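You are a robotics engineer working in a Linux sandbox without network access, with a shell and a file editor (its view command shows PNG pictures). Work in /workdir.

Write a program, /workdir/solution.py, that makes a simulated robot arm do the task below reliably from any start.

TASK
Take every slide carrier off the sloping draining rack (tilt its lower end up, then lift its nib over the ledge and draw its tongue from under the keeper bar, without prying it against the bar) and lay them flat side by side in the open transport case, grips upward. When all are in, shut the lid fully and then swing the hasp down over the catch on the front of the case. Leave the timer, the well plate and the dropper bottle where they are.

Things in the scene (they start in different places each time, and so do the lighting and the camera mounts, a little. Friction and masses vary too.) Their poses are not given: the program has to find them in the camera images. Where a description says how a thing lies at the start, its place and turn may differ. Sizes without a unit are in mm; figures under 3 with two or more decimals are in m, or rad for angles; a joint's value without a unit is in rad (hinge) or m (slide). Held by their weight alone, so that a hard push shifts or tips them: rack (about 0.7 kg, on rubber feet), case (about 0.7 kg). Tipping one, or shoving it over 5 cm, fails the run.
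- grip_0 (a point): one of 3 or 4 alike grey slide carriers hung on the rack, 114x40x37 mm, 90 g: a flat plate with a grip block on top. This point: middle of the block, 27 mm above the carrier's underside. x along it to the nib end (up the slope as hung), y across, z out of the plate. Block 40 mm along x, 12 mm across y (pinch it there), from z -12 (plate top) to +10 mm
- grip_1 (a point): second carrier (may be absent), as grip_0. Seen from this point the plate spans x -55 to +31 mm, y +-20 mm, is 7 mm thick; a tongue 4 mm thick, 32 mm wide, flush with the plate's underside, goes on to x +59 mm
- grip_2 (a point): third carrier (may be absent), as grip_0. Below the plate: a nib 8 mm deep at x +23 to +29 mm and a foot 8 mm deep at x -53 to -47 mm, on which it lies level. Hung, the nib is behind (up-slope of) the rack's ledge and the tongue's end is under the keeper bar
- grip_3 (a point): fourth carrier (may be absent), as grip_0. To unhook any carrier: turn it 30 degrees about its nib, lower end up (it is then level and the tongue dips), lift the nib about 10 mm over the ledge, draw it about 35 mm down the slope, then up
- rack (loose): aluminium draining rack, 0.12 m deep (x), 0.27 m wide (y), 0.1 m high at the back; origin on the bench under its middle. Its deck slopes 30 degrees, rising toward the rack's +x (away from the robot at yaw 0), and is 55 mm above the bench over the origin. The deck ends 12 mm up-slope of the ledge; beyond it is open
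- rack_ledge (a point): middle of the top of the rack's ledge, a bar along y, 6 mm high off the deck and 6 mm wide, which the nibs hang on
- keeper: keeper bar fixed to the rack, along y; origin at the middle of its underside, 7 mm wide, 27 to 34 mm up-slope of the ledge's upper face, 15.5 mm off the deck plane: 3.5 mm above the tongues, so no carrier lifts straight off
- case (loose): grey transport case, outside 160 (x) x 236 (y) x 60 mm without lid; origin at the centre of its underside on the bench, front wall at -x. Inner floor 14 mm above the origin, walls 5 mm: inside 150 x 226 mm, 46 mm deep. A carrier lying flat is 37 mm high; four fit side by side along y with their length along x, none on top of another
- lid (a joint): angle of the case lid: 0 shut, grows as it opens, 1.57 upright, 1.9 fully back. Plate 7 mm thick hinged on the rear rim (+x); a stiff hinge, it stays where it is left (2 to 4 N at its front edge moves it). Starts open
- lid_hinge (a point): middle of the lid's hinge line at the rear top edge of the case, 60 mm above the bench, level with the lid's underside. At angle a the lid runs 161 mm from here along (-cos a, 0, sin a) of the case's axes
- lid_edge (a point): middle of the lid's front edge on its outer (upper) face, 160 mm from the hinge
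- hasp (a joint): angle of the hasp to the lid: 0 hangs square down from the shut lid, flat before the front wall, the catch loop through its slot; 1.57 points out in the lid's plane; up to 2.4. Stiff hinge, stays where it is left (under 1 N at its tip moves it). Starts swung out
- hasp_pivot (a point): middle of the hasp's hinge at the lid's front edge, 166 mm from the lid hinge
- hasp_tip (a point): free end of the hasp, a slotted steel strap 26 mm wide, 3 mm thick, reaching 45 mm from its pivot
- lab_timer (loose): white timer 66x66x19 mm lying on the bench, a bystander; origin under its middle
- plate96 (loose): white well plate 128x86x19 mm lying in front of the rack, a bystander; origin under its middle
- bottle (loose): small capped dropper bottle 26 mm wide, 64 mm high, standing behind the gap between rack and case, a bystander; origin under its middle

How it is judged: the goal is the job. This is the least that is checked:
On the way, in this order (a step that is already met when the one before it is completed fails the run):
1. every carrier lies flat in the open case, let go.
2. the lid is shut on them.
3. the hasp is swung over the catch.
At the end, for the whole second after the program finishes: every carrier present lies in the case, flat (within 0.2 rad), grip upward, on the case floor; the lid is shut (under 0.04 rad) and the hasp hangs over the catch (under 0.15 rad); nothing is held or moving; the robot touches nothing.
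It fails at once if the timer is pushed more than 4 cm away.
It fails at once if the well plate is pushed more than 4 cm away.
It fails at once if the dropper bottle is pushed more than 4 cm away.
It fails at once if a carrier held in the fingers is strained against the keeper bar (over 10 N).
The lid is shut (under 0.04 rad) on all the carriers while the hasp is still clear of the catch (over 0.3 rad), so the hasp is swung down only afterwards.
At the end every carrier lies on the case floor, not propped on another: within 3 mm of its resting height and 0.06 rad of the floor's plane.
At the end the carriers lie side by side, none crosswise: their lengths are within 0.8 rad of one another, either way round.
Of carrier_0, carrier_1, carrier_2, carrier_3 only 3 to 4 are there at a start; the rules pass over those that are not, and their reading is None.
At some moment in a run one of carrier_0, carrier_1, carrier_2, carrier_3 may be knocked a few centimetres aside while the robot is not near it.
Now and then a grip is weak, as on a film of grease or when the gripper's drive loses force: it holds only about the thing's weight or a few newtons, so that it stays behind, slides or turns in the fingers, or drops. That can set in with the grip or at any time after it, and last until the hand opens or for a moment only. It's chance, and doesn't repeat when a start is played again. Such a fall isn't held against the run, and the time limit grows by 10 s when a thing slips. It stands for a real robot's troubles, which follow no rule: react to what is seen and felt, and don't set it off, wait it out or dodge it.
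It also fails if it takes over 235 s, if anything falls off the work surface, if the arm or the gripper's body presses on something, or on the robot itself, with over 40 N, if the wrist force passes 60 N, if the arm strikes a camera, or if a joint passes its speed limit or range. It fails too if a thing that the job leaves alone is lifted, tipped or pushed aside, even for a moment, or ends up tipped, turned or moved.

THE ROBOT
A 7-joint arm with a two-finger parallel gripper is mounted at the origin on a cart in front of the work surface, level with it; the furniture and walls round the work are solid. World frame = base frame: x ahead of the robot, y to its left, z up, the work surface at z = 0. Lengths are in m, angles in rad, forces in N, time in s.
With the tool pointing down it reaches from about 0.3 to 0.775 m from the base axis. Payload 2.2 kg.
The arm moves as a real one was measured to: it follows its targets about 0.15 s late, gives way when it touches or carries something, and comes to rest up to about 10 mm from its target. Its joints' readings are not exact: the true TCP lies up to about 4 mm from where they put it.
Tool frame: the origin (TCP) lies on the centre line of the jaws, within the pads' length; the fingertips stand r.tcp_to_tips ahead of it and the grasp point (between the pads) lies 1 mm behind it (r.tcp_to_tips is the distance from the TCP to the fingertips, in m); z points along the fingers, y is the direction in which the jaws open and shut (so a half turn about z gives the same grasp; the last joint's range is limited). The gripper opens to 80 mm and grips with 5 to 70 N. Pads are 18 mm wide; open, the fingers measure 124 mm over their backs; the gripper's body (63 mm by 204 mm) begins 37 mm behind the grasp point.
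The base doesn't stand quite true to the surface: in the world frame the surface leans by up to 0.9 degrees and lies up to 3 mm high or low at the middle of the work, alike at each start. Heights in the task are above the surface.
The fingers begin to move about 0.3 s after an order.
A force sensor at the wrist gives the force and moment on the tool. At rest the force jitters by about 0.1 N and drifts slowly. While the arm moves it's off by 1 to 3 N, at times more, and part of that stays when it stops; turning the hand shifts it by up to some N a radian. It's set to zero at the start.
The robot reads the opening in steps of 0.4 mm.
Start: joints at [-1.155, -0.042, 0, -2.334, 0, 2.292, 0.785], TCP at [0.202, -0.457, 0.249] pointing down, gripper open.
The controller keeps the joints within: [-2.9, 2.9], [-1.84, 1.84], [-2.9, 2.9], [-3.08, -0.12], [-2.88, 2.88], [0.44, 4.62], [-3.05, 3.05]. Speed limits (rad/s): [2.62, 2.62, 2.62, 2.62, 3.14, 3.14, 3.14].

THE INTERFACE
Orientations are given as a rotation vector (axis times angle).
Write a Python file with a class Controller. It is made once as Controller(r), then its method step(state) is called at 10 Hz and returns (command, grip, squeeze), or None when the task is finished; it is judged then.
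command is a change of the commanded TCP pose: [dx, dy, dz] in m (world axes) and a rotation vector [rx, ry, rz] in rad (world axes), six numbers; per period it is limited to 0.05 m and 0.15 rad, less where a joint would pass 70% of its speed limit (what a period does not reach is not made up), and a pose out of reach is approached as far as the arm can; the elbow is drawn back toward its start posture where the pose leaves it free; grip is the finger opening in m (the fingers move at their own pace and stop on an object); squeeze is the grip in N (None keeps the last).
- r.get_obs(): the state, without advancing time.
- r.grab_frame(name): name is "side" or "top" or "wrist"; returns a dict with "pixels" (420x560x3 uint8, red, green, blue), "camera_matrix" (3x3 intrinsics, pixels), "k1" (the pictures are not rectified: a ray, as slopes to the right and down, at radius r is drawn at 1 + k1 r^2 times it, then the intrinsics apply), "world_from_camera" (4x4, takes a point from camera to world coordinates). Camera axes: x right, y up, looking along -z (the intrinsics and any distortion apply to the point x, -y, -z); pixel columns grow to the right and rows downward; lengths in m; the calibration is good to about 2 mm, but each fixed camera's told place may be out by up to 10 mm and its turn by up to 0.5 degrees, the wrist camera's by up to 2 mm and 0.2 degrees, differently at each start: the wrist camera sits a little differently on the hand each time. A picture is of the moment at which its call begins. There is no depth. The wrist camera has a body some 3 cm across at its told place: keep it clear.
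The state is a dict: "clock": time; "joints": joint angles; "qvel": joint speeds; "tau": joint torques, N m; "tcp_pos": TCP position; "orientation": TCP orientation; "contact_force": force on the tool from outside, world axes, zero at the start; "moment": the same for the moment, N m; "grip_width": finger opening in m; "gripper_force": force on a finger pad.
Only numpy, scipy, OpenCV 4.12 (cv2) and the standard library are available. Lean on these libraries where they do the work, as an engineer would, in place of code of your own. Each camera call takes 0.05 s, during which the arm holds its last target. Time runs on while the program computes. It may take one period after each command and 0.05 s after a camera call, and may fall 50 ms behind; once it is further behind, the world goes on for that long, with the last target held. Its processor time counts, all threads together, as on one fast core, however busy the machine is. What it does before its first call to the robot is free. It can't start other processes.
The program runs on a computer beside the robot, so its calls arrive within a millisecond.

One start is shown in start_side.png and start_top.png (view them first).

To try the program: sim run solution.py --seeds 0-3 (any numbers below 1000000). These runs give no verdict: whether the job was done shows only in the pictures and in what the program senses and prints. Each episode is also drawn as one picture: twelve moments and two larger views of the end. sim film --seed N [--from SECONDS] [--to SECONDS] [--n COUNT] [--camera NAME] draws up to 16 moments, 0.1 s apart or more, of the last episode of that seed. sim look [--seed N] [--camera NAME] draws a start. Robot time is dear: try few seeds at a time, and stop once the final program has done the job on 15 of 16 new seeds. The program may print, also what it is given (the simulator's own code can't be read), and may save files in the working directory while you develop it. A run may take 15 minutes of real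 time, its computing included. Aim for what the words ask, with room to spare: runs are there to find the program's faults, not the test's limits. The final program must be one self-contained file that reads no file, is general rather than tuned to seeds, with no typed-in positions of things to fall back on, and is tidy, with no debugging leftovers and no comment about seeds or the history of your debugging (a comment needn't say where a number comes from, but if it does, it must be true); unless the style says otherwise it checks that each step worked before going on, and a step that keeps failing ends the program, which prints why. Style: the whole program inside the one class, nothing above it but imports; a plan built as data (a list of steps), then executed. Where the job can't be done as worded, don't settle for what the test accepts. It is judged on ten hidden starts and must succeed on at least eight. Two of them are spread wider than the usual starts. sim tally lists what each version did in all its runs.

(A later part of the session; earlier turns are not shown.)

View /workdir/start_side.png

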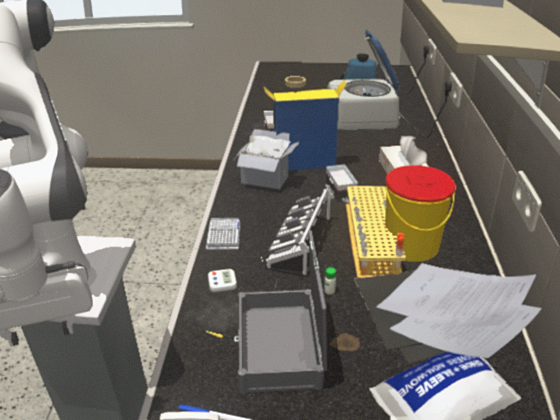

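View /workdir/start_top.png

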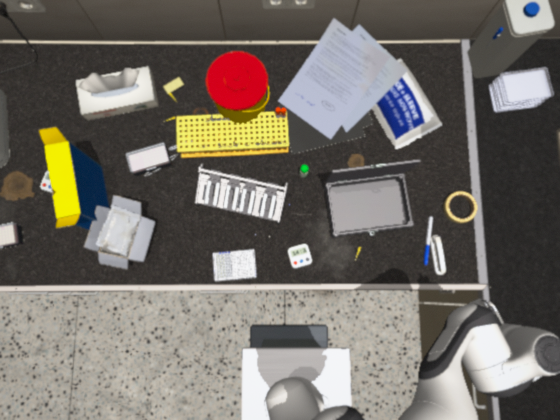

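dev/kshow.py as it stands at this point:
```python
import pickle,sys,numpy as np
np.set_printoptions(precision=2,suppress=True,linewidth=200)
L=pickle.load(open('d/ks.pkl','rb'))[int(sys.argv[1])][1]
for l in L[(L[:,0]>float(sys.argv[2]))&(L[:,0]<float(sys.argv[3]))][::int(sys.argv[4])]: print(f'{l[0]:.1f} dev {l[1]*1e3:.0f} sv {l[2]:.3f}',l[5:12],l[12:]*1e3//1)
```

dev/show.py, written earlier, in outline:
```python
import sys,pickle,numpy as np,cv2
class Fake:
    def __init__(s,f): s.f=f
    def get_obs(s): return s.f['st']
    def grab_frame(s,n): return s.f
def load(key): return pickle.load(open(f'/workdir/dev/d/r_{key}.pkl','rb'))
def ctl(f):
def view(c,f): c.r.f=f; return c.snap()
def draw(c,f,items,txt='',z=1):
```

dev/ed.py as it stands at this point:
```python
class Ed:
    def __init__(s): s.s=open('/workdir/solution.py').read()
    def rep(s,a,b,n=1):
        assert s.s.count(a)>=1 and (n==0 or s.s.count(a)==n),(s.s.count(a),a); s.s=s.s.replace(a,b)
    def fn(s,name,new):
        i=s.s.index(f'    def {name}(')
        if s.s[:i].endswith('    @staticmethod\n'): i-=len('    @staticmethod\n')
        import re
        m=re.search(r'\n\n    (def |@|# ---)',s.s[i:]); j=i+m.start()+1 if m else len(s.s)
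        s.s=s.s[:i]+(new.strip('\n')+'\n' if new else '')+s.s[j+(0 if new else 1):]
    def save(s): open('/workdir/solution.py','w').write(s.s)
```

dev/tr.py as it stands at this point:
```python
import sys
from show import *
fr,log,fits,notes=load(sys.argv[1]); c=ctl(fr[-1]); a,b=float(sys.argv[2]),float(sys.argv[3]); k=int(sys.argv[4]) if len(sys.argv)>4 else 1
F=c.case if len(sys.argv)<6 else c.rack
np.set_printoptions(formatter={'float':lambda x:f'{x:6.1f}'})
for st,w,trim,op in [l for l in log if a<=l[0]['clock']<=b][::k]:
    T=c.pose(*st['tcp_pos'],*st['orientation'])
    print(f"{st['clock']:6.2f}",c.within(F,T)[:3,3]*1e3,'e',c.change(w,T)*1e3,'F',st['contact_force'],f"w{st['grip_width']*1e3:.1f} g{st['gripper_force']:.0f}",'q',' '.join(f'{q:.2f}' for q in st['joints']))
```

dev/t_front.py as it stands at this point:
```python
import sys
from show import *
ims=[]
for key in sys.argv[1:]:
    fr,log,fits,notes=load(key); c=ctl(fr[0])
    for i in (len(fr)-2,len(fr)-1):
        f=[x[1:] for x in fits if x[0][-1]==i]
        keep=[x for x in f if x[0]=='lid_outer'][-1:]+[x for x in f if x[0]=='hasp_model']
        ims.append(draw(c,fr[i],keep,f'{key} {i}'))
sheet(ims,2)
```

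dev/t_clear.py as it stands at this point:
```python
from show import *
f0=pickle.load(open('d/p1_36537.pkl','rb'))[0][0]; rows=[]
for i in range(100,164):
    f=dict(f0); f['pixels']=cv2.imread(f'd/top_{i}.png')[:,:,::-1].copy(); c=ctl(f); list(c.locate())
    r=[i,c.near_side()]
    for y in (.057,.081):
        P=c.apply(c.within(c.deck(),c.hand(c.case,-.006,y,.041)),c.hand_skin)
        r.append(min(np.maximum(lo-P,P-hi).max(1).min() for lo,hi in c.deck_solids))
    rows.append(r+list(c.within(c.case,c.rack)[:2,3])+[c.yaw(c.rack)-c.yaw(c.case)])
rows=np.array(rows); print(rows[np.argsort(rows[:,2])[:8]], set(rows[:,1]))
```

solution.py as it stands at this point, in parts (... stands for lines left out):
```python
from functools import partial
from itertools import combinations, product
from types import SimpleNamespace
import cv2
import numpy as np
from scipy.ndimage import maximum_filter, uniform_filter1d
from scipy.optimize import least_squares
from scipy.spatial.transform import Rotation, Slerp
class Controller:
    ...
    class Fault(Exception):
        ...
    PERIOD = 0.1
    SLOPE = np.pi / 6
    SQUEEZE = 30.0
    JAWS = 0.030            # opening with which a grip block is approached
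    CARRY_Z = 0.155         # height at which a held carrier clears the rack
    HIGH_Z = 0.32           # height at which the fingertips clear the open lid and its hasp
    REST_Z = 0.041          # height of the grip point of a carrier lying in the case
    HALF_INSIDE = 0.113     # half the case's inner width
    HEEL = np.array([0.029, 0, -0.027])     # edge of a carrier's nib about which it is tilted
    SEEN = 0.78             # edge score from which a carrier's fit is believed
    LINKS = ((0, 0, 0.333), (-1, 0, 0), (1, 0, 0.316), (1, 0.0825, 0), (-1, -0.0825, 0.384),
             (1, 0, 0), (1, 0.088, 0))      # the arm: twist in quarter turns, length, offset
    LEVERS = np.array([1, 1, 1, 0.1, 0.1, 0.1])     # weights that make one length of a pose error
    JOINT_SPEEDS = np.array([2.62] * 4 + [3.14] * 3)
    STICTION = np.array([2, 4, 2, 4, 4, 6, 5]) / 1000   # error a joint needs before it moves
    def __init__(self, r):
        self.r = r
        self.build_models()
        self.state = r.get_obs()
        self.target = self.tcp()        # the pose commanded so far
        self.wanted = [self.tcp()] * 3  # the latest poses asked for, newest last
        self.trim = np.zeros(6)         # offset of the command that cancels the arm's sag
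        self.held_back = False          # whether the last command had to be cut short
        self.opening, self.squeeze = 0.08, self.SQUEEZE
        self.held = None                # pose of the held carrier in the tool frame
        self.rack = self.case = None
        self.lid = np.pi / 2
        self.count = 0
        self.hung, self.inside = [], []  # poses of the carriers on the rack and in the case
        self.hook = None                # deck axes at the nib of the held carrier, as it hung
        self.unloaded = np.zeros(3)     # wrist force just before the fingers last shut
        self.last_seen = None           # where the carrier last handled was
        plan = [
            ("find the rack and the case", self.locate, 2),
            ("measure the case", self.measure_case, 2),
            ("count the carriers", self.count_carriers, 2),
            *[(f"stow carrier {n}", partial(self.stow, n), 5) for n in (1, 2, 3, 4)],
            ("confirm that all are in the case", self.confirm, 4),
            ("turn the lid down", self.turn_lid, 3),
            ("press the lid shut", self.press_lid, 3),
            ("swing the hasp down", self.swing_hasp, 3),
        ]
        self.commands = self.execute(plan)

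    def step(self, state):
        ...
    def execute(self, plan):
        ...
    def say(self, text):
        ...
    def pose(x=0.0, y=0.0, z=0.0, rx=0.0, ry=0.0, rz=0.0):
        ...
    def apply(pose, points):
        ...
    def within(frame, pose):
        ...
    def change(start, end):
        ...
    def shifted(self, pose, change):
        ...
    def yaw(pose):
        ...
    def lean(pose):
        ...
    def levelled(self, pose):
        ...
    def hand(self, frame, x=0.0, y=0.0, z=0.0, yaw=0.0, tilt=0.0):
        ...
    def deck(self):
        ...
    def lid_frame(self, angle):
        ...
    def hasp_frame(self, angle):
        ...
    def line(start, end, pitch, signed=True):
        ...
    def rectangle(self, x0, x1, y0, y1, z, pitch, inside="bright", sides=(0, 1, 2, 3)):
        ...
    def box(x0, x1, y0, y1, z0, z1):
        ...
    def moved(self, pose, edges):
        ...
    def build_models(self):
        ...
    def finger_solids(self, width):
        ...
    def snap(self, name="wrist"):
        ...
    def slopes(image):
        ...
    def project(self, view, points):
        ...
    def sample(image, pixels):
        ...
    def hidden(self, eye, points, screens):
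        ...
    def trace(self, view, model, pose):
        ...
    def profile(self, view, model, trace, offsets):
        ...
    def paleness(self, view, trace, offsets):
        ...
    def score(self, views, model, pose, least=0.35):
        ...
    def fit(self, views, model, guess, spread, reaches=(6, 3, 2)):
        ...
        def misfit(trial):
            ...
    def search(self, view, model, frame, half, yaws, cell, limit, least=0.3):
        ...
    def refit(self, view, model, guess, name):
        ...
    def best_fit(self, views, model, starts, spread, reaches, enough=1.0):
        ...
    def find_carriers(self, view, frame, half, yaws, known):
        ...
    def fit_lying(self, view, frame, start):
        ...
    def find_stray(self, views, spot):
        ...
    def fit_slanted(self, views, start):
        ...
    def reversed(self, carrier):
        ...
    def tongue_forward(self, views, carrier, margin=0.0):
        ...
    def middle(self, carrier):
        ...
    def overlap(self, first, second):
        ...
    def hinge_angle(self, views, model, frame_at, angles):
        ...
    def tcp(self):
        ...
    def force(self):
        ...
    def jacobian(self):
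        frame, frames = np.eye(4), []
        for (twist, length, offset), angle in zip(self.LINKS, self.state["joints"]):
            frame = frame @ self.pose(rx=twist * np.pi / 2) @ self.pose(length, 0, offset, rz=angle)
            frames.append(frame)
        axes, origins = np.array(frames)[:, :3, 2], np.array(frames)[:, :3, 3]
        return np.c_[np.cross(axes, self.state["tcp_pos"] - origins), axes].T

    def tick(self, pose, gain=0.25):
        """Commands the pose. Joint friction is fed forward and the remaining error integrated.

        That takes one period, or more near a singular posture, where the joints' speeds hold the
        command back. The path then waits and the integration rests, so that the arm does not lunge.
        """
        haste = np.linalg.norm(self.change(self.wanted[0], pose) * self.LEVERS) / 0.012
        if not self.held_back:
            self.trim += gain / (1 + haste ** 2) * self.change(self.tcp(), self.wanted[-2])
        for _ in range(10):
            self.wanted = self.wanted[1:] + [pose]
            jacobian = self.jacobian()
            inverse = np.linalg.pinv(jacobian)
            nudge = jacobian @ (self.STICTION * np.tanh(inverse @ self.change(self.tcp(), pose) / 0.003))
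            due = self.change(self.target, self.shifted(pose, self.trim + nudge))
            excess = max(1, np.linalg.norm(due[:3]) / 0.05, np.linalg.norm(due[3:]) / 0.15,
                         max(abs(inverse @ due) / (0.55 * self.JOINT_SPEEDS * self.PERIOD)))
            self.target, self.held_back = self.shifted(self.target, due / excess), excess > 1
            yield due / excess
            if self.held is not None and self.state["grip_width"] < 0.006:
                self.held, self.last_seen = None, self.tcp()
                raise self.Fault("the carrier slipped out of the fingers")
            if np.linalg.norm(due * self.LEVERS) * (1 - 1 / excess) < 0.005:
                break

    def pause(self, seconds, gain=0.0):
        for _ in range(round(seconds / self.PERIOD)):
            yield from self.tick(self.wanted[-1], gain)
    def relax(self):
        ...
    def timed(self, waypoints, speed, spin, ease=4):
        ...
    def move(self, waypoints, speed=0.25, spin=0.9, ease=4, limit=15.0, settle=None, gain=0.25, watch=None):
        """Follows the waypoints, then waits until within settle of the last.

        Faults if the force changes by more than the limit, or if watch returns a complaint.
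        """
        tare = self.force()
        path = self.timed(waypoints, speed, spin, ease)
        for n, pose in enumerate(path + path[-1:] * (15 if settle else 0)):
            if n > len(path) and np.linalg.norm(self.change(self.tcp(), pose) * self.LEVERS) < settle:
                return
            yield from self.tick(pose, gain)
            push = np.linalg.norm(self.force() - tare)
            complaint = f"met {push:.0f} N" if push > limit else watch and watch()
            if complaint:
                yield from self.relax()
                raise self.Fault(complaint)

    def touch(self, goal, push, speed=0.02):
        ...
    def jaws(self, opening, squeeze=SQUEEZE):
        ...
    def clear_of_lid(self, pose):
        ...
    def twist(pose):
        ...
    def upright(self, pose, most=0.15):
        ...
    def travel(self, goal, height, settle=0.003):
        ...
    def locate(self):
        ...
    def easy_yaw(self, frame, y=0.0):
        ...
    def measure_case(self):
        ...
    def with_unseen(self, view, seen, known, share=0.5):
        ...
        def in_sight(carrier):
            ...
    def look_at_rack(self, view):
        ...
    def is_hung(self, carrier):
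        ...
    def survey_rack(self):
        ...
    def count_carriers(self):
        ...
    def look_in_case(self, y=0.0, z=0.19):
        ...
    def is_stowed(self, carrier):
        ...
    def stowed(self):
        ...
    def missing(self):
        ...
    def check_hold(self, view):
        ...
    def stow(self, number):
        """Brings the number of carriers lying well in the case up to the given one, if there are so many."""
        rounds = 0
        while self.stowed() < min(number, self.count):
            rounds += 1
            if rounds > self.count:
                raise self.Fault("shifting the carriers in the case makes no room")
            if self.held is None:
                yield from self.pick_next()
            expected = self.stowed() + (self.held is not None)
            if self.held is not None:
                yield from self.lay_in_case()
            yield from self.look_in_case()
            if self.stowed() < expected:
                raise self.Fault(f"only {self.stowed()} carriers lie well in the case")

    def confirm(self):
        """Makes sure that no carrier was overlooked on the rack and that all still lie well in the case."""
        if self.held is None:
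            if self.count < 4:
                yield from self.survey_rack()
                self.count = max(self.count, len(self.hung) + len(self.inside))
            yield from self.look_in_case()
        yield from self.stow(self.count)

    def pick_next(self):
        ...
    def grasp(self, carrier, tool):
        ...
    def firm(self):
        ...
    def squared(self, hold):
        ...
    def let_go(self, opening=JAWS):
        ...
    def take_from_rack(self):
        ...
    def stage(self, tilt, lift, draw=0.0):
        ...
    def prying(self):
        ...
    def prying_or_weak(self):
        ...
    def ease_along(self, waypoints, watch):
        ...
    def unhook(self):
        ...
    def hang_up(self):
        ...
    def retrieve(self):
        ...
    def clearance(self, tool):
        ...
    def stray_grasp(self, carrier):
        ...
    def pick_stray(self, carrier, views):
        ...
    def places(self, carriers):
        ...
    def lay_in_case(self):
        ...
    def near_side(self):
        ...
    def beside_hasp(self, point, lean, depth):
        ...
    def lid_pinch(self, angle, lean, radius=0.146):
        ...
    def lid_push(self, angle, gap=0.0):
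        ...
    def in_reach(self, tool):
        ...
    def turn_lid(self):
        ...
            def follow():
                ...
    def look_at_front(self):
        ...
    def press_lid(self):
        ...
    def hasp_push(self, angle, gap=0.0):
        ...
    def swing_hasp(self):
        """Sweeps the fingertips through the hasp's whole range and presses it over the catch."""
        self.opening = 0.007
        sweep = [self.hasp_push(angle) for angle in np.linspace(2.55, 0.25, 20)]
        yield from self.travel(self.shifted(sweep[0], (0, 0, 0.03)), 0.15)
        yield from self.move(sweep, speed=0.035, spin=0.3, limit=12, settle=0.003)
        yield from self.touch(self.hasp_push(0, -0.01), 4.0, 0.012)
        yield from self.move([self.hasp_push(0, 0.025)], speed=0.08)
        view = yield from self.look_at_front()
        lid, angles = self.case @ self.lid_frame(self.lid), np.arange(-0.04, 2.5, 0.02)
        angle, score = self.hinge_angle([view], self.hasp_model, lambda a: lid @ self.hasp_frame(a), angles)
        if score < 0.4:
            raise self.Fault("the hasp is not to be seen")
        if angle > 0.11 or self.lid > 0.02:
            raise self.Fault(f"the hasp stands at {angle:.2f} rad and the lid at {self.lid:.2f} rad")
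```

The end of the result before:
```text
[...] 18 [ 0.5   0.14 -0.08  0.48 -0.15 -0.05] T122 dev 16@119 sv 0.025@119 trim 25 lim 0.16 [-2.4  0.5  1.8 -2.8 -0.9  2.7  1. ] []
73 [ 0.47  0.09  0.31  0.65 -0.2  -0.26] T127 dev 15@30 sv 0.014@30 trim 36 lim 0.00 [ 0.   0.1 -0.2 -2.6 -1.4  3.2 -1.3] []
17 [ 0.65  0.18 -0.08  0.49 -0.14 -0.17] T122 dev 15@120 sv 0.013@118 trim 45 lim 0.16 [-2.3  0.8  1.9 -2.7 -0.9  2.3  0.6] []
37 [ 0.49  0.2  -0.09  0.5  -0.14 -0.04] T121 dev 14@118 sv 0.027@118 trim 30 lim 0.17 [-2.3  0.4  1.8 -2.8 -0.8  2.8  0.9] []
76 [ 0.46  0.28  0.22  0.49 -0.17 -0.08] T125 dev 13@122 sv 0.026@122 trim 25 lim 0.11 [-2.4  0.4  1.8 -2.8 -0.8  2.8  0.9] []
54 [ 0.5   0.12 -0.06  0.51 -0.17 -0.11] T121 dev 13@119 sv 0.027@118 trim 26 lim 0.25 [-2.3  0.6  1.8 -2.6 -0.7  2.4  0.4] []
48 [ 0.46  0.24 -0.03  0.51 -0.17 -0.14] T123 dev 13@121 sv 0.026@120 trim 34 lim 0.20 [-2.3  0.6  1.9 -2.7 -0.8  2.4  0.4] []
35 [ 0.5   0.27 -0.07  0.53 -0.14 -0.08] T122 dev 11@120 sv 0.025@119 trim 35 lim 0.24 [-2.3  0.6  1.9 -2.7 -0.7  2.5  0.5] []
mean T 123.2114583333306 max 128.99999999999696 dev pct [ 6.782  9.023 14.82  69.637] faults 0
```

```bash
cd /workdir/dev; python3 kshow.py 29 116.5 123 2; echo; python3 kshow.py 32 118.5 123 2; echo; python3 kshow.py 71 28 38 4
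```

```text
116.6 dev 0 sv 0.146 [-1.01  0.59  0.46 -2.87 -0.02  3.83  0.23] [ 357. -153.   25.]
116.8 dev 0 sv 0.147 [-0.99  0.59  0.44 -2.86 -0.03  3.83  0.25] [ 359. -153.   24.]
117.0 dev 0 sv 0.149 [-0.97  0.58  0.43 -2.86 -0.04  3.83  0.27] [ 362. -153.   24.]
117.2 dev 0 sv 0.150 [-0.95  0.58  0.41 -2.85 -0.05  3.83  0.28] [ 364. -153.   23.]
117.4 dev 0 sv 0.151 [-0.94  0.58  0.4  -2.84 -0.06  3.82  0.29] [ 366. -153.   23.]
117.6 dev 0 sv 0.153 [-0.92  0.58  0.39 -2.84 -0.07  3.82  0.3 ] [ 368. -154.   22.]
117.8 dev 0 sv 0.154 [-0.91  0.58  0.37 -2.83 -0.07  3.82  0.32] [ 370. -154.   22.]
118.0 dev 0 sv 0.154 [-0.9   0.58  0.36 -2.83 -0.08  3.82  0.33] [ 371. -154.   22.]
118.2 dev 0 sv 0.154 [-0.89  0.58  0.35 -2.83 -0.09  3.82  0.34] [ 371. -154.   22.]
118.4 dev 0 sv 0.153 [-0.88  0.58  0.34 -2.84 -0.1   3.83  0.34] [ 367. -154.   23.]
118.6 dev 1 sv 0.150 [-0.88  0.57  0.33 -2.86 -0.12  3.85  0.34] [ 358. -153.   23.]
118.8 dev 0 sv 0.147 [-0.89  0.57  0.31 -2.89 -0.14  3.87  0.34] [ 346. -152.   22.]
119.0 dev 0 sv 0.144 [-0.89  0.57  0.3  -2.9  -0.16  3.89  0.34] [ 338. -151.   22.]
119.2 dev 1 sv 0.135 [-0.9   0.51  0.31 -2.93 -0.16  3.83  0.37] [ 336. -150.   31.]
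119.4 dev 4 sv 0.096 [-0.96  0.32  0.37 -2.96 -0.24  3.64  0.49] [ 339. -148.   62.]
119.6 dev 15 sv 0.044 [-1.18  0.19  0.54 -2.95 -0.53  3.46  0.76] [ 347. -140.   89.]
119.8 dev 21 sv 0.022 [-1.51  0.17  0.81 -2.9  -0.86  3.34  1.04] [ 350. -135.  102.]
120.0 dev 21 sv 0.021 [-1.85  0.2   1.12 -2.88 -1.02  3.24  1.16] [ 348. -134.  108.]
120.2 dev 20 sv 0.031 [-2.09  0.25  1.36 -2.88 -1.04  3.15  1.17] [ 347. -134.  114.]
120.4 dev 21 sv 0.048 [-2.28  0.34  1.55 -2.88 -1.03  3.03  1.14] [ 346. -132.  124.]
120.6 dev 21 sv 0.074 [-2.42  0.47  1.73 -2.87 -1.    2.84  1.09] [ 348. -134.  143.]
120.8 dev 20 sv 0.102 [-2.5   0.63  1.85 -2.84 -0.94  2.61  0.97] [ 349. -136.  169.]
121.0 dev 19 sv 0.117 [-2.5   0.72  1.89 -2.82 -0.92  2.46  0.81] [ 348. -135.  185.]
121.2 dev 19 sv 0.128 [-2.49  0.79  1.92 -2.79 -0.9   2.35  0.64] [ 348. -134.  197.]
121.4 dev 18 sv 0.137 [-2.47  0.83  1.94 -2.77 -0.89  2.26  0.47] [ 348. -133.  208.]
121.6 dev 17 sv 0.144 [-2.45  0.87  1.96 -2.74 -0.88  2.18  0.31] [ 347. -132.  219.]
121.8 dev 17 sv 0.150 [-2.44  0.9   1.99 -2.73 -0.87  2.12  0.15] [ 346. -128.  227.]
122.0 dev 16 sv 0.156 [-2.42  0.93  2.01 -2.72 -0.86  2.06 -0.01] [ 345. -126.  237.]
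122.2 dev 15 sv 0.161 [-2.41  0.95  2.04 -2.7  -0.86  2.01 -0.17] [ 346. -125.  247.]
122.4 dev 13 sv 0.165 [-2.41  0.97  2.06 -2.69 -0.86  1.98 -0.3 ] [ 346. -124.  256.]
122.6 dev 12 sv 0.166 [-2.42  0.98  2.08 -2.7  -0.87  1.98 -0.37] [ 347. -124.  263.]
122.8 dev 8 sv 0.166 [-2.46  0.99  2.11 -2.71 -0.88  2.   -0.39] [ 346. -126.  270.]
123.0 dev 4 sv 0.165 [-2.49  1.    2.14 -2.73 -0.89  2.01 -0.39] [ 344. -129.  275.]

118.6 dev 15 sv 0.041 [-1.35  0.2   0.63 -2.95 -0.56  3.45  0.71] [ 337. -157.   90.]
118.8 dev 21 sv 0.023 [-1.69  0.19  0.92 -2.91 -0.86  3.32  0.97] [ 339. -152.  101.]
119.0 dev 20 sv 0.026 [-2.01  0.23  1.21 -2.89 -0.99  3.22  1.07] [ 338. -152.  109.]
119.2 dev 20 sv 0.038 [-2.23  0.29  1.44 -2.89 -1.01  3.11  1.08] [ 337. -151.  117.]
119.4 dev 21 sv 0.058 [-2.41  0.39  1.63 -2.89 -1.    2.96  1.06] [ 337. -150.  130.]
119.6 dev 21 sv 0.088 [-2.53  0.56  1.79 -2.87 -0.96  2.73  0.98] [ 339. -151.  154.]
119.8 dev 21 sv 0.109 [-2.56  0.68  1.87 -2.84 -0.92  2.54  0.83] [ 339. -152.  175.]
120.0 dev 20 sv 0.122 [-2.55  0.76  1.9  -2.81 -0.89  2.41  0.66] [ 338. -151.  189.]
120.2 dev 20 sv 0.132 [-2.53  0.82  1.92 -2.78 -0.88  2.31  0.5 ] [ 338. -150.  201.]
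120.4 dev 19 sv 0.140 [-2.52  0.86  1.95 -2.76 -0.87  2.22  0.33] [ 338. -149.  212.]
120.6 dev 18 sv 0.147 [-2.5   0.89  1.97 -2.74 -0.86  2.15  0.17] [ 337. -146.  221.]
120.8 dev 18 sv 0.153 [-2.49  0.92  2.   -2.73 -0.85  2.09  0.01] [ 336. -143.  231.]
121.0 dev 17 sv 0.159 [-2.47  0.94  2.02 -2.71 -0.85  2.03 -0.14] [ 336. -141.  241.]
121.2 dev 15 sv 0.163 [-2.46  0.97  2.04 -2.7  -0.85  1.99 -0.3 ] [ 336. -140.  251.]
121.4 dev 14 sv 0.166 [-2.47  0.98  2.07 -2.69 -0.85  1.97 -0.4 ] [ 337. -140.  259.]
121.6 dev 11 sv 0.166 [-2.5   0.99  2.1  -2.71 -0.86  1.98 -0.43] [ 337. -142.  266.]
121.8 dev 6 sv 0.166 [-2.54  1.01  2.13 -2.72 -0.87  2.   -0.44] [ 335. -145.  272.]

28.0 dev 3 sv 0.218 [-0.34  0.09  0.08 -2.42  0.08  2.66 -2.71] [ 504. -133.  181.]
28.4 dev 2 sv 0.190 [-0.25 -0.02  0.14 -2.62  0.05  2.75 -2.49] [462. -49. 170.]
28.8 dev 2 sv 0.141 [-0.15 -0.1   0.24 -2.77  0.02  2.84 -2.23] [421.  32. 158.]
29.2 dev 5 sv 0.027 [-0.46 -0.09  0.54 -2.86 -0.42  3.1  -1.77] [410.  56. 147.]
29.6 dev 7 sv 0.015 [-1.1  -0.12  1.11 -2.84 -0.81  3.22 -1.43] [413.  59. 148.]
30.0 dev 5 sv 0.029 [-1.36 -0.2   1.4  -2.88 -0.7   3.34 -1.48] [410.  59. 143.]
30.4 dev 2 sv 0.042 [-1.53 -0.29  1.61 -2.92 -0.55  3.48 -1.55] [406.  60. 135.]
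30.8 dev 3 sv 0.054 [-1.67 -0.34  1.78 -2.91 -0.5   3.56 -1.56] [412.  61. 128.]
31.2 dev 3 sv 0.087 [-1.9  -0.44  2.   -2.85 -0.54  3.63 -1.5 ] [424.  61. 106.]
31.6 dev 0 sv 0.096 [-1.93 -0.48  2.02 -2.83 -0.57  3.65 -1.45] [425.  59.  99.]
32.0 dev 1 sv 0.107 [-1.97 -0.52  2.05 -2.81 -0.59  3.68 -1.41] [430.  59.  92.]
32.4 dev 0 sv 0.119 [-2.   -0.57  2.08 -2.78 -0.61  3.71 -1.38] [434.  59.  84.]
32.8 dev 1 sv 0.122 [-2.   -0.59  2.08 -2.77 -0.63  3.72 -1.35] [435.  58.  81.]
33.2 dev 0 sv 0.122 [-1.99 -0.6   2.07 -2.77 -0.64  3.72 -1.34] [435.  59.  82.]
33.6 dev 0 sv 0.122 [-1.99 -0.61  2.07 -2.77 -0.65  3.73 -1.33] [435.  59.  82.]
34.0 dev 1 sv 0.122 [-1.99 -0.61  2.06 -2.77 -0.66  3.72 -1.32] [435.  59.  82.]
34.4 dev 0 sv 0.120 [-2.   -0.57  2.06 -2.75 -0.71  3.68 -1.3 ] [436.  59.  84.]
34.8 dev 1 sv 0.107 [-2.11 -0.44  2.12 -2.72 -0.85  3.52 -1.27] [436.  59.  87.]
35.2 dev 0 sv 0.043 [-2.57 -0.25  2.55 -2.68 -0.95  3.27 -1.31] [437.  59.  90.]
35.6 dev 10 sv 0.053 [-2.87 -0.19  2.88 -2.72 -0.69  3.17 -1.59] [430.  50.  87.]
36.0 dev 41 sv 0.068 [-2.9  -0.2   2.9  -2.77 -0.52  3.15 -1.76] [405.  34.  69.]
36.4 dev 70 sv 0.096 [-2.89 -0.15  2.9  -2.81 -0.26  3.06 -2.02] [385.  13.  68.]
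36.8 dev 28 sv 0.129 [-2.7  -0.14  2.81 -2.67  0.07  2.82 -2.24] [418.  37.  90.]
37.2 dev 3 sv 0.115 [-2.43 -0.18  2.59 -2.58  0.23  2.71 -2.32] [440.  57. 102.]
37.6 dev 0 sv 0.093 [-2.2  -0.21  2.39 -2.56  0.34  2.69 -2.4 ] [445.  58. 106.]
```

```bash
cd /workdir/dev; cat > t_hist.py <<'E'
from show import *
f0=pickle.load(open('d/p1_36537.pkl','rb'))[0][0]; rows=[]
for i in range(100,164):
    f=dict(f0); f['pixels']=cv2.imread(f'd/top_{i}.png')[:,:,::-1].copy(); c=ctl(f); list(c.locate())
    rows.append([i,*c.rack[:2,3],c.yaw(c.rack),*c.case[:2,3],c.yaw(c.case)])
rows=np.array(rows)
for j in range(1,7): print(np.percentile(rows[:,j],[0,3,10,25,50,75,90,97,100]))
print(rows[np.argsort(np.hypot(rows[:,1],rows[:,2]-.09))[:6]])
E
python3 t_hist.py; python3 - <<'E'
from ed import Ed
e=Ed()
e.rep('''        yield from self.move([self.hasp_push(0, 0.025)], speed=0.08)
''','''        clear = self.hasp_push(0, 0.025)
        yield from self.move([clear, self.upright(self.shifted(clear, (0, 0, 0.015)))], speed=0.08, spin=0.5)
''')
e.save()
E
export OMP_NUM_THREADS=1 OPENBLAS_NUM_THREADS=1; python3 ksim.py ../solution.py 10
```

```text
[0.492 0.513 0.522 0.542 0.557 0.573 0.6   0.616 0.635]
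[0.117 0.123 0.14  0.162 0.197 0.216 0.24  0.252 0.277]
[-0.299 -0.242 -0.19  -0.099  0.025  0.097  0.165  0.204  0.224]
[0.454 0.467 0.48  0.495 0.524 0.549 0.577 0.603 0.616]
[-0.251 -0.24  -0.228 -0.206 -0.184 -0.161 -0.149 -0.134 -0.123]
[-0.179 -0.17  -0.135 -0.108 -0.015  0.099  0.146  0.177  0.194]
[[112.      0.492   0.222  -0.117   0.516  -0.228  -0.07 ]
 [111.      0.522   0.169   0.149   0.521  -0.251   0.188]
 [161.      0.516   0.208  -0.087   0.489  -0.177  -0.067]
 [115.      0.523   0.171   0.061   0.534  -0.205  -0.037]
 [155.      0.517   0.206   0.049   0.521  -0.161   0.098]
 [147.      0.509   0.242   0.187   0.477  -0.169   0.088]]
71 [ 0.45  0.09 -0.07  0.54 -0.21  0.05] T124 dev 70@36 sv 0.013@30 trim 91 lim 0.00 [-2.9 -0.2  2.9 -2.8 -0.3  3.1 -2. ] []
73 [ 0.47  0.09  0.31  0.65 -0.2  -0.26] T128 dev 15@30 sv 0.014@30 trim 36 lim 0.00 [ 0.   0.1 -0.2 -2.6 -1.4  3.2 -1.3] []
49 [ 0.48  0.11  0.09  0.51 -0.18 -0.05] T122 dev 11@29 sv 0.026@9 trim 26 lim 0.04 [ 0.   0.1 -0.1 -2.6 -1.3  3.2 -1.1] []
79 [ 0.48  0.18  0.26  0.51 -0.19  0.24] T125 dev 10@30 sv 0.009@31 trim 26 lim 0.00 [ 0.5  0.1 -0.4 -2.6 -1.2  3.3 -1.3] []
66 [ 0.46  0.12  0.03  0.6  -0.17  0.21] T123 dev 10@30 sv 0.015@9 trim 25 lim 0.06 [-0.3  0.   0.3 -2.7 -1.3  3.1 -1.1] []
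60 [ 0.49  0.13  0.3   0.41 -0.26  0.12] T126 dev 9@52 sv 0.025@30 trim 15 lim 0.00 [ 0.1  0.1  0.1 -2.6 -1.2  3.2 -1.3] []
56 [ 0.48  0.19  0.2   0.57 -0.18  0.21] T123 dev 9@30 sv 0.026@30 trim 17 lim 0.02 [ 0.5  0.1 -0.3 -2.6 -1.4  3.2 -1. ] []
59 [ 0.45  0.2   0.29  0.45 -0.15 -0.1 ] T124 dev 9@30 sv 0.019@121 trim 21 lim 0.04 [ 0.1  0.1  0.1 -2.6 -1.4  3.1 -1.1] []
54 [ 0.5   0.12 -0.06  0.51 -0.17 -0.11] T121 dev 9@9 sv 0.031@9 trim 18 lim 0.25 [ 0.1  0.1 -0.2 -2.6 -1.2  3.2 -1.2] []
61 [ 0.47  0.25  0.32  0.48 -0.15  0.26] T125 dev 8@30 sv 0.027@31 trim 13 lim 0.00 [ 0.5  0.2 -0.2 -2.6 -1.3  3.2 -1.1] []
mean T 123.57499999999726 max 129.69999999999692 dev pct [ 6.036  6.833  7.968 69.637] faults 0
```

```bash
cd /workdir/dev; python3 - <<'E'
from ed import Ed
e=Ed()
e.fn('tick','''
    def tick(self, pose, gain=0.25):
        """One period toward the pose. Joint friction is fed forward and the remaining error integrated.

        Near a singular posture the joints' speeds cut the command short. The integration then rests,
        or the arm would lunge on coming free.
        """
        tcp, jacobian = self.tcp(), self.jacobian()
        inverse = np.linalg.pinv(jacobian)
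        haste = np.linalg.norm(self.change(self.wanted[0], pose) * self.LEVERS) / 0.012
        if not self.backlog:
            self.trim += gain / (1 + haste ** 2) * self.change(tcp, self.wanted[-2])
        self.wanted = self.wanted[1:] + [pose]
        nudge = jacobian @ (self.STICTION * np.tanh(inverse @ self.change(tcp, pose) / 0.003))
        due = self.change(self.target, self.shifted(pose, self.trim + nudge))
        command = due / max(1, np.linalg.norm(due[:3]) / 0.05, np.linalg.norm(due[3:]) / 0.15,
                            max(abs(inverse @ due) / (0.55 * self.JOINT_SPEEDS * self.PERIOD)))
        self.target, self.backlog = self.shifted(self.target, command), np.linalg.norm((due - command) * self.LEVERS)
        yield command
        if self.held is not None and self.state["grip_width"] < 0.006:
            self.held, self.last_seen = None, self.tcp()
            raise self.Fault("the carrier slipped out of the fingers")
''')
e.rep('''        self.held_back = False          # whether the last command had to be cut short
''','''        self.backlog = 0.0              # how far the last command had to be cut short
''')
e.rep('''        """Follows the waypoints, then waits until within settle of the last.
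''','''        """Follows the waypoints, no faster than the joints allow, then waits until within settle of the last.
''')
e.rep('''            yield from self.tick(pose, gain)
            push = np.linalg.norm(self.force() - tare)
            complaint = f"met {push:.0f} N" if push > limit else watch and watch()
            if complaint:
                yield from self.relax()
                raise self.Fault(complaint)
''','''            for _ in range(10):
                yield from self.tick(pose, gain)
                push = np.linalg.norm(self.force() - tare)
                complaint = f"met {push:.0f} N" if push > limit else watch and watch()
                if complaint:
                    yield from self.relax()
                    raise self.Fault(complaint)
                if self.backlog < 0.005:
                    break
''')
e.rep('''            yield from self.look_in_case()
            if self.stowed() < expected:
                raise self.Fault(f"only {self.stowed()} carriers lie well in the case")
''','''            yield from self.inspect_case(expected)

    def inspect_case(self, expected):
        """Checks that so many carriers lie well, from up to three places: the arm's shadow can disguise one."""
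        known = self.inside
        for y in (0.0, 0.05, -0.04):
            self.inside = known
            yield from self.look_in_case(y)
            if self.stowed() >= expected:
                return
        raise self.Fault(f"only {self.stowed()} carriers lie well in the case")
''')
e.rep('''            yield from self.look_in_case()
        yield from self.stow(self.count)''','''            yield from self.inspect_case(self.stowed())
        yield from self.stow(self.count)''')
e.rep('''        yield from self.touch(self.hasp_push(0, -0.01), 4.0, 0.012)
''','''        pressed = yield from self.touch(self.hasp_push(0, -0.01), 4.0, 0.012)
''')
e.rep('''        if score < 0.4:
            raise self.Fault("the hasp is not to be seen")
        if angle > 0.11 or self.lid > 0.02:
            raise self.Fault(f"the hasp stands at {angle:.2f} rad and the lid at {self.lid:.2f} rad")
''','''        if score < 0.4 and not pressed:
            raise self.Fault("the hasp was neither felt to stop nor seen")
        if score >= 0.4 and angle > 0.11:
            raise self.Fault(f"the hasp stands at {angle:.2f} rad")
        if self.lid > 0.02:
            raise self.Fault(f"the lid stands at {self.lid:.2f} rad")
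''')
e.rep('''(f"stow carrier {n}", partial''','''(f"stow carrier {n}, if there is one", partial''')
e.save()
E
export OMP_NUM_THREADS=1 OPENBLAS_NUM_THREADS=1; python3 ksim.py ../solution.py 4; cd ..; awk 'length>120{print FNR": "$0}' solution.py; sim run dev/wrap.py --seeds 408-410 | grep -v "weak force 1"
```

```text
71 [ 0.45  0.09 -0.07  0.54 -0.21  0.05] T124 dev 70@36 sv 0.013@30 trim 91 lim 0.00 [-2.9 -0.2  2.9 -2.8 -0.3  3.1 -2. ] []
73 [ 0.47  0.09  0.31  0.65 -0.2  -0.26] T128 dev 15@30 sv 0.014@30 trim 36 lim 0.00 [ 0.   0.1 -0.2 -2.6 -1.4  3.2 -1.3] []
49 [ 0.48  0.11  0.09  0.51 -0.18 -0.05] T122 dev 11@29 sv 0.026@9 trim 26 lim 0.04 [ 0.   0.1 -0.1 -2.6 -1.3  3.2 -1.1] []
79 [ 0.48  0.18  0.26  0.51 -0.19  0.24] T125 dev 10@30 sv 0.009@31 trim 26 lim 0.00 [ 0.5  0.1 -0.4 -2.6 -1.2  3.3 -1.3] []
mean T 123.57499999999726 max 129.69999999999692 dev pct [ 6.036  6.833  7.968 69.637] faults 0
seed 408: ran (163.28 s, 6.68 s of it while the program computed)
  peaks (forces smoothed over 0.04 s; joint_speed as a share of its limit): {'wrist_N': 10.22, 'joint_speed': 0.7}
  printed:
    [  0.1 s] find the rack and the case: done
    [  6.4 s]   lid_inner 1.70 score 0.90
    [  6.4 s] measure the case: done
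    [  8.9 s] 4 carriers on the rack
    [  8.9 s] count the carriers: done
    [ 22.9 s] stow carrier 1, if there is one: try 1 failed: the grip has gone weak
    [ 47.2 s] stow carrier 1, if there is one: done
    [ 51.3 s]   carrier moved 17 mm at [0.526 0.08  0.08 ] yaw -0.13
    [ 72.8 s] stow carrier 2, if there is one: done
    [ 98.5 s]   lost sight: 3 -> 2
    [ 99.6 s] stow carrier 3, if there is one: done
    [125.3 s] stow carrier 4, if there is one: done
    [126.0 s] confirm that all are in the case: done
    [138.3 s] turn the lid down: done
    [146.8 s]   lid -0.011 case moved [  3.88   -1.581  -1.298   0.106   0.616 111.827]
    [146.8 s] press the lid shut: done
    [161.8 s]   lid -0.007 case moved [ 0.584 -0.275 -0.065 -0.024 -0.004  1.341]
    [161.8 s]   hasp_model -0.04 score 0.82
    [161.8 s] swing the hasp down: done
    key 4288
seed 409: ran (147.55 s, 5.75 s of it while the program computed)
  peaks (forces smoothed over 0.04 s; joint_speed as a share of its limit): {'wrist_N': 10.93, 'joint_speed': 0.7}
  printed:
    [  0.1 s] find the rack and the case: done
    [  6.5 s]   lid_inner 1.60 score 0.90
    [  6.5 s] measure the case: done
    [  8.6 s] 4 carriers on the rack
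    [  8.6 s] count the carriers: done
    [ 34.0 s] stow carrier 1, if there is one: done
    [ 58.3 s] stow carrier 2, if there is one: done
    [ 82.5 s] stow carrier 3, if there is one: done
    [108.6 s] stow carrier 4, if there is one: done
    [109.5 s] confirm that all are in the case: done
    [121.5 s] turn the lid down: done
    [130.4 s]   lid -0.013 case moved [ 11.45   -2.364  -0.076  -0.377   0.734 166.632]
    [130.4 s] press the lid shut: done
    [146.1 s]   lid -0.014 case moved [0.532 0.128 0.153 0.009 0.003 0.987]
    [146.1 s]   hasp_model -0.04 score 0.72
    [146.1 s] swing the hasp down: done
    key 9893
seed 410: ran (163.73 s, 6.63 s of it while the program computed)
  peaks (forces smoothed over 0.04 s; joint_speed as a share of its limit): {'wrist_N': 12.14, 'joint_speed': 0.69}
  printed:
    [  0.1 s] find the rack and the case: done
    [  6.4 s]   lid_inner 1.65 score 0.83
    [  6.4 s] measure the case: done
    [  9.3 s] 4 carriers on the rack
    [  9.3 s] count the carriers: done
    [ 35.6 s] stow carrier 1, if there is one: done
    [ 53.6 s]   carrier moved 14 mm at [ 0.46  -0.341  0.04 ] yaw -0.01
    [ 62.1 s] stow carrier 2, if there is one: done
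    [ 90.4 s] stow carrier 3, if there is one: done
    [101.1 s] stow carrier 4, if there is one: try 1 failed: the grip is not firm
    [125.9 s] stow carrier 4, if there is one: done
    [126.8 s] confirm that all are in the case: done
    [138.9 s] turn the lid down: done
    [147.2 s]   lid 0.013 case moved [-1.855 -1.174  4.046  0.535  0.651 74.2  ]
    [147.2 s] press the lid shut: done
    [162.2 s]   lid 0.009 case moved [-1.645 -0.108  2.526  0.059  0.003  0.064]
    [162.2 s]   hasp_model -0.02 score 0.40
    [162.2 s] swing the hasp down: done
    key 3024
seed 408 drawn, picture: /workdir/pics/film_61_408.png
seed 409 drawn, picture: /workdir/pics/film_61_409.png
seed 410 drawn, picture: /workdir/pics/film_61_410.png
3 run
```

```bash
cd /workdir/dev; python3 tr.py 9893 110 128 3; python3 t_front.py 3024 9893
```

View /workdir/m.png

```bash
cd /workdir; sim film --seed 409 --from 112 --to 127 --n 16 --camera top
```

```text
110.03 [ -15.4    9.3  190.5] e [  -1.1    2.1   -5.5   22.6    6.7   -3.2] F [  -0.7    0.8    0.2] w20.0 g0 q -0.36 0.08 -0.03 -2.40 0.17 2.59 -2.95
110.33 [  -6.8    1.4  213.0] e [  10.7   -3.4  -29.6    2.0  -31.1   25.1] F [   0.7    1.3   -0.2] w26.1 g0 q -0.36 0.05 -0.03 -2.37 0.15 2.58 -2.94
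110.62 [ -11.1   10.5  258.2] e [  11.1   -3.4   -2.3   33.5  -38.3  145.6] F [  -0.9    2.4    1.5] w49.5 g0 q -0.36 -0.05 -0.03 -2.35 0.15 2.44 -2.84
110.92 [ -20.4   19.6  258.4] e [   8.9   -7.3   -3.6   91.6  -29.1  190.6] F [   0.2    0.4   -1.2] w49.9 g0 q -0.37 -0.06 -0.03 -2.35 0.16 2.37 -2.64
111.22 [ -24.3   29.9  260.8] e [  11.4   -8.2   -2.8  166.0  -56.9  199.3] F [  -0.5   -0.5    0.5] w49.9 g0 q -0.37 -0.08 -0.03 -2.35 0.23 2.31 -2.44
111.53 [ -30.3   42.2  262.3] e [  11.3   -8.0   -2.9  227.4 -100.0  200.6] F [   0.3    0.8   -0.8] w49.9 g0 q -0.38 -0.10 -0.03 -2.37 0.30 2.27 -2.24
111.83 [ -37.5   54.1  263.7] e [  10.1   -8.4   -3.0  265.5 -158.2  195.5] F [  -0.3    0.7    0.3] w49.9 g0 q -0.40 -0.14 -0.03 -2.42 0.39 2.26 -2.05
112.12 [ -44.9   68.5  266.1] e [   5.7   -4.3   -1.9  298.6 -202.4  138.0] F [   0.0    0.8    0.4] w49.9 g0 q -0.40 -0.19 -0.03 -2.47 0.46 2.26 -1.86
112.42 [ -47.7   76.7  270.0] e [ -11.8   -0.6    3.9  288.9 -187.2    5.9] F [  -0.1    0.3    0.7] w49.9 g0 q -0.40 -0.23 -0.02 -2.50 0.45 2.28 -1.68
112.72 [ -21.7   79.1  272.9] e [ -35.2    2.0   13.6  198.8 -162.3  -41.4] F [  -1.1    1.0    1.7] w49.9 g0 q -0.40 -0.19 0.06 -2.46 0.34 2.32 -1.49
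113.03 [  28.4   69.9  261.5] e [ -36.2    1.0    9.8  190.2 -148.1  -49.0] F [   0.3    0.2    1.4] w49.9 g0 q -0.37 -0.04 0.08 -2.31 0.30 2.33 -1.40
113.33 [  76.6   61.7  251.9] e [ -13.8    4.9    3.9  178.8 -143.6  -49.7] F [   1.0   -0.0   -0.3] w49.9 g0 q -0.34 0.10 0.10 -2.17 0.26 2.33 -1.33
113.62 [  88.2   54.3  248.1] e [  -0.2    1.8    0.2  134.2 -110.5  -49.5] F [   1.1    0.5    0.1] w49.9 g0 q -0.33 0.15 0.10 -2.10 0.17 2.30 -1.26
113.92 [  89.3   55.1  249.2] e [   0.4    3.0    1.3   37.3  -25.8  -35.1] F [   0.1    0.3   -0.5] w49.9 g0 q -0.29 0.18 0.08 -2.04 0.02 2.21 -1.15
114.22 [  88.2   50.9  247.1] e [   0.9   -1.4    0.5  -10.5   13.9  -17.3] F [   0.4    0.5   -0.1] w49.9 g0 q -0.27 0.20 0.07 -2.01 -0.04 2.17 -1.12
114.53 [  87.8   50.8  244.7] e [   0.9   -1.5   10.4  -13.1   18.8  -14.9] F [   1.2    1.8    0.2] w49.9 g0 q -0.26 0.20 0.06 -2.01 -0.05 2.17 -1.12
114.83 [  84.5   52.6  222.9] e [  -2.3   -0.8    4.9   -6.6   45.4  -14.8] F [   0.3    1.4   -0.1] w49.9 g0 q -0.26 0.24 0.06 -2.02 -0.05 2.19 -1.12
115.12 [  85.5   52.1  210.6] e [  -0.8   -0.9    7.5   -8.0   32.6  -10.3] F [  -0.1    1.6    0.7] w49.9 g0 q -0.25 0.25 0.05 -2.04 -0.05 2.23 -1.12
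115.42 [  85.1   52.2  197.2] e [  -1.1   -1.0   -1.8   -8.3   24.3   -3.4] F [   0.5    1.3   -1.0] w49.9 g0 q -0.25 0.27 0.05 -2.06 -0.05 2.28 -1.13
115.72 [  88.5   50.0  198.2] e [   2.8   -1.8   -0.8  -11.5    5.4    6.6] F [   0.7    0.6   -0.1] w49.9 g0 q -0.25 0.27 0.05 -2.06 -0.05 2.30 -1.14
116.03 [  88.5   50.0  197.5] e [   2.8   -1.8   -1.5  -10.8    2.6    8.7] F [   0.4    1.0   -0.3] w49.9 g0 q -0.25 0.27 0.05 -2.06 -0.05 2.30 -1.14
116.33 [  87.2   51.7  197.0] e [   1.0   -0.7   -2.0   -2.5    2.9    2.3] F [   0.3    0.9   -0.2] w49.9 g0 q -0.25 0.26 0.05 -2.07 -0.03 2.30 -1.15
116.62 [  86.3   52.8  199.1] e [  -0.2    0.0    0.1   -0.1    0.4   -0.8] F [   0.2    1.1   -0.2] w49.9 g0 q -0.25 0.26 0.04 -2.07 -0.03 2.30 -1.15
116.92 [  86.0   52.7  199.0] e [  -0.4   -0.1    0.0   -0.9    0.8   -0.1] F [   0.8    1.1   -0.0] w34.4 g0 q -0.24 0.26 0.04 -2.07 -0.03 2.30 -1.15
117.22 [  86.0   52.8  199.0] e [  -0.5   -0.1   -0.0   -0.9    0.9   -0.3] F [  -0.4    0.7   -0.2] w6.8 g6 q -0.24 0.26 0.04 -2.07 -0.03 2.30 -1.15
117.53 [  86.0   52.8  198.9] e [   0.4    0.1    0.9   -1.9    7.4    0.1] F [  -0.9    1.1    2.0] w6.8 g50 q -0.24 0.26 0.04 -2.08 -0.03 2.30 -1.15
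117.83 [  84.9   53.0  198.9] e [   5.6    1.0    2.4   -5.0   31.8    5.8] F [   0.8    1.3    3.2] w6.8 g50 q -0.24 0.24 0.03 -2.10 -0.01 2.33 -1.17
118.12 [  77.3   54.7  199.0] e [   8.9    2.1    3.4   -8.4   56.5   21.0] F [   0.4    1.6    4.9] w6.8 g50 q -0.24 0.21 0.02 -2.17 0.03 2.42 -1.22
118.42 [  65.2   57.6  198.4] e [   7.8    2.7    4.2   -8.0   62.6   48.3] F [  -1.1    1.7    6.5] w6.8 g51 q -0.25 0.15 0.02 -2.27 0.10 2.53 -1.32
118.72 [  52.9   59.6  196.8] e [   6.8    2.4    5.1   -9.8   64.6   78.4] F [  -1.7    2.3    6.9] w6.8 g51 q -0.27 0.11 0.03 -2.36 0.21 2.64 -1.46
119.03 [  40.9   61.2  194.2] e [   6.0    1.9    5.9  -13.6   63.5  108.7] F [  -1.9    2.0    6.7] w6.8 g51 q -0.30 0.08 0.06 -2.43 0.38 2.74 -1.65
119.33 [  29.3   62.5  190.4] e [   5.2    1.2    6.4  -21.3   60.4  137.4] F [  -2.5    1.3    7.3] w6.8 g50 q -0.32 0.06 0.09 -2.49 0.64 2.82 -1.91
119.62 [  19.7   64.1  186.0] e [   2.7    0.6    5.3  -27.7   39.3  164.0] F [  -2.5   -2.0    8.1] w6.8 g50 q -0.33 0.05 0.12 -2.51 0.92 2.86 -2.20
119.92 [  15.9   64.6  183.8] e [   0.6    0.1    4.0  -29.4   13.9  179.1] F [  -2.1   -1.0    8.5] w6.8 g30 q -0.33 0.05 0.12 -2.52 1.06 2.87 -2.36
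120.22 [  14.2   66.6  181.5] e [  -1.7    1.5    1.7  -30.2   13.6  186.8] F [   0.0    0.0    0.0] w13.2 g0 q -0.33 0.05 0.12 -2.52 1.08 2.87 -2.38
120.53 [  12.4   69.2  179.0] e [  -4.2    3.3   -0.8  -30.7   18.9  194.0] F [  -0.2    0.9    0.3] w29.9 g0 q -0.33 0.05 0.13 -2.53 1.08 2.87 -2.38
120.83 [  12.9   68.1  180.0] e [  -0.3    3.0   -5.5  -24.5   12.5  175.0] F [  -0.1    1.4   -0.1] w29.9 g0 q -0.33 0.05 0.13 -2.53 1.10 2.87 -2.38
121.12 [  11.7   63.5  190.9] e [  11.9    0.4  -15.2  -23.2  -14.5  114.0] F [   0.2    0.9   -0.6] w29.9 g0 q -0.33 0.02 0.13 -2.53 1.15 2.90 -2.37
121.42 [  -1.8   60.7  216.6] e [   9.7   -5.2   -6.4  -36.5  -31.1   74.6] F [   0.6    1.1    0.3] w29.9 g0 q -0.33 -0.07 0.11 -2.58 1.08 2.90 -2.28
121.72 [  -9.2   67.3  228.0] e [  -0.3   -1.5   -9.6  -23.2  -41.9   57.4] F [  -0.5    0.7   -0.1] w29.9 g0 q -0.32 -0.13 0.10 -2.62 1.00 2.88 -2.18
122.03 [   0.6   71.1  250.0] e [ -10.4    2.1   -1.8   23.7 -169.0   34.3] F [   0.2    0.6    0.7] w14.4 g0 q -0.34 -0.17 0.10 -2.61 0.71 2.81 -1.88
122.33 [  10.5   73.9  260.2] e [ -18.8    5.1    8.4   56.1 -194.3  -17.3] F [  -0.5   -1.0    0.9] w0.4 g0 q -0.40 -0.16 0.14 -2.53 0.39 2.65 -1.52
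122.62 [  30.7   71.7  250.8] e [ -12.4    7.4   26.6   59.8 -123.2  -99.1] F [   1.7    2.9    1.0] w0.4 g0 q -0.42 -0.04 0.17 -2.35 0.14 2.42 -1.21
122.92 [  36.7   65.0  208.7] e [  -4.7    3.1    1.8   57.0  -29.0 -124.3] F [   0.1    0.5   -1.4] w0.4 g0 q -0.42 0.10 0.17 -2.28 0.07 2.40 -1.14
123.22 [  40.2   62.5  208.4] e [  -0.6    1.9    1.6   30.4  -18.3  -85.9] F [   1.2    0.8   -0.4] w0.4 g0 q -0.41 0.11 0.17 -2.26 0.02 2.39 -1.14
123.53 [  40.1   61.6  209.1] e [  -0.4    1.1    2.2   -3.8    5.9  -39.1] F [   0.2    1.2    0.5] w0.4 g0 q -0.39 0.12 0.16 -2.25 -0.03 2.36 -1.14
123.83 [  38.8   59.0  205.6] e [  -0.7   -1.9   -1.2   -8.9   12.9  -11.9] F [   0.2    0.6   -0.5] w0.4 g0 q -0.38 0.13 0.14 -2.24 -0.04 2.36 -1.16
124.12 [  40.5   58.9  206.9] e [   4.7   -0.7    2.3  -10.8   10.2    7.3] F [   0.4    1.2   -0.0] w0.4 g0 q -0.37 0.13 0.13 -2.24 -0.04 2.36 -1.18
124.42 [  31.2   57.3  200.4] e [  10.5   -2.8    3.7   -8.7   26.2    8.1] F [   1.0    1.7   -0.6] w0.4 g0 q -0.36 0.13 0.11 -2.26 -0.04 2.36 -1.19
124.72 [  18.4   57.9  192.4] e [  13.5   -3.8    4.4   -8.4   35.4   10.3] F [   2.2   -0.4    2.9] w0.4 g1 q -0.36 0.12 0.10 -2.29 -0.04 2.38 -1.21
125.03 [   2.4   60.0  181.6] e [  12.0   -4.7    3.9  -10.4   33.2   11.8] F [   2.1   -0.9   -0.5] w0.4 g1 q -0.36 0.10 0.08 -2.35 -0.04 2.42 -1.22
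125.33 [ -12.0   64.0  170.1] e [  10.1   -3.5    4.4  -11.3   31.0   13.2] F [   2.5    0.2    1.4] w0.4 g1 q -0.36 0.09 0.07 -2.41 -0.04 2.47 -1.23
125.62 [ -25.2   66.9  157.2] e [   8.0   -3.1    5.1  -10.6   28.2   13.0] F [   2.2    0.6    0.8] w0.4 g1 q -0.36 0.08 0.06 -2.46 -0.04 2.52 -1.24
125.92 [ -37.0   70.9  144.8] e [   5.0   -1.7    7.6   -9.3   24.1   12.8] F [   1.2    0.9    0.9] w0.4 g1 q -0.36 0.08 0.05 -2.50 -0.04 2.57 -1.25
126.22 [ -49.6   76.0  130.6] e [  -1.0    0.3    9.4   -6.8   24.2   11.3] F [   1.3    0.5    1.7] w0.4 g1 q -0.36 0.09 0.04 -2.55 -0.03 2.62 -1.26
126.53 [ -56.4   77.4  114.0] e [  -2.3    0.2    9.7   -5.2   21.5   11.0] F [   1.4    0.1    1.5] w0.4 g1 q -0.36 0.12 0.03 -2.57 -0.03 2.67 -1.27
126.83 [ -60.5   78.7   97.3] e [  -3.8    0.5    6.0   -3.3   19.8   11.4] F [   0.4   -0.5    0.9] w0.4 g1 q -0.36 0.16 0.03 -2.58 -0.03 2.72 -1.28
127.12 [ -60.6   78.2   90.5] e [  -3.3    0.1    2.1   -2.3   14.5   10.0] F [  -0.9    0.9    1.4] w0.4 g1 q -0.36 0.18 0.03 -2.58 -0.03 2.75 -1.28
127.42 [ -59.3   77.3   88.4] e [  -1.6   -0.2    5.3   -1.6    5.2    5.0] F [  -0.5    1.4    1.6] w0.4 g1 q -0.36 0.19 0.03 -2.58 -0.02 2.76 -1.28
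127.72 [ -59.0   77.4   81.2] e [  -1.1    0.0    3.9   -0.7    0.5    1.3] F [  -0.7    0.2    1.1] w0.4 g1 q -0.36 0.21 0.03 -2.58 -0.02 2.79 -1.28
```

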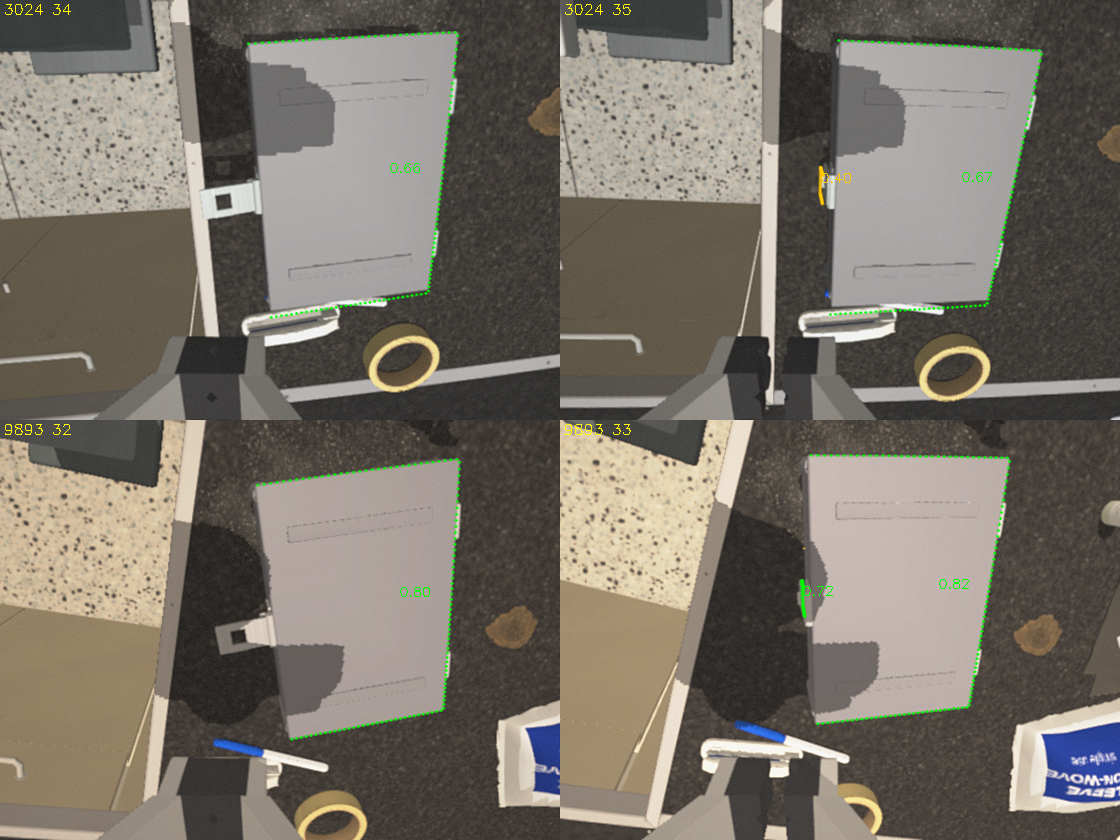

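```text
picture: /workdir/pics/part_7_409.png
```

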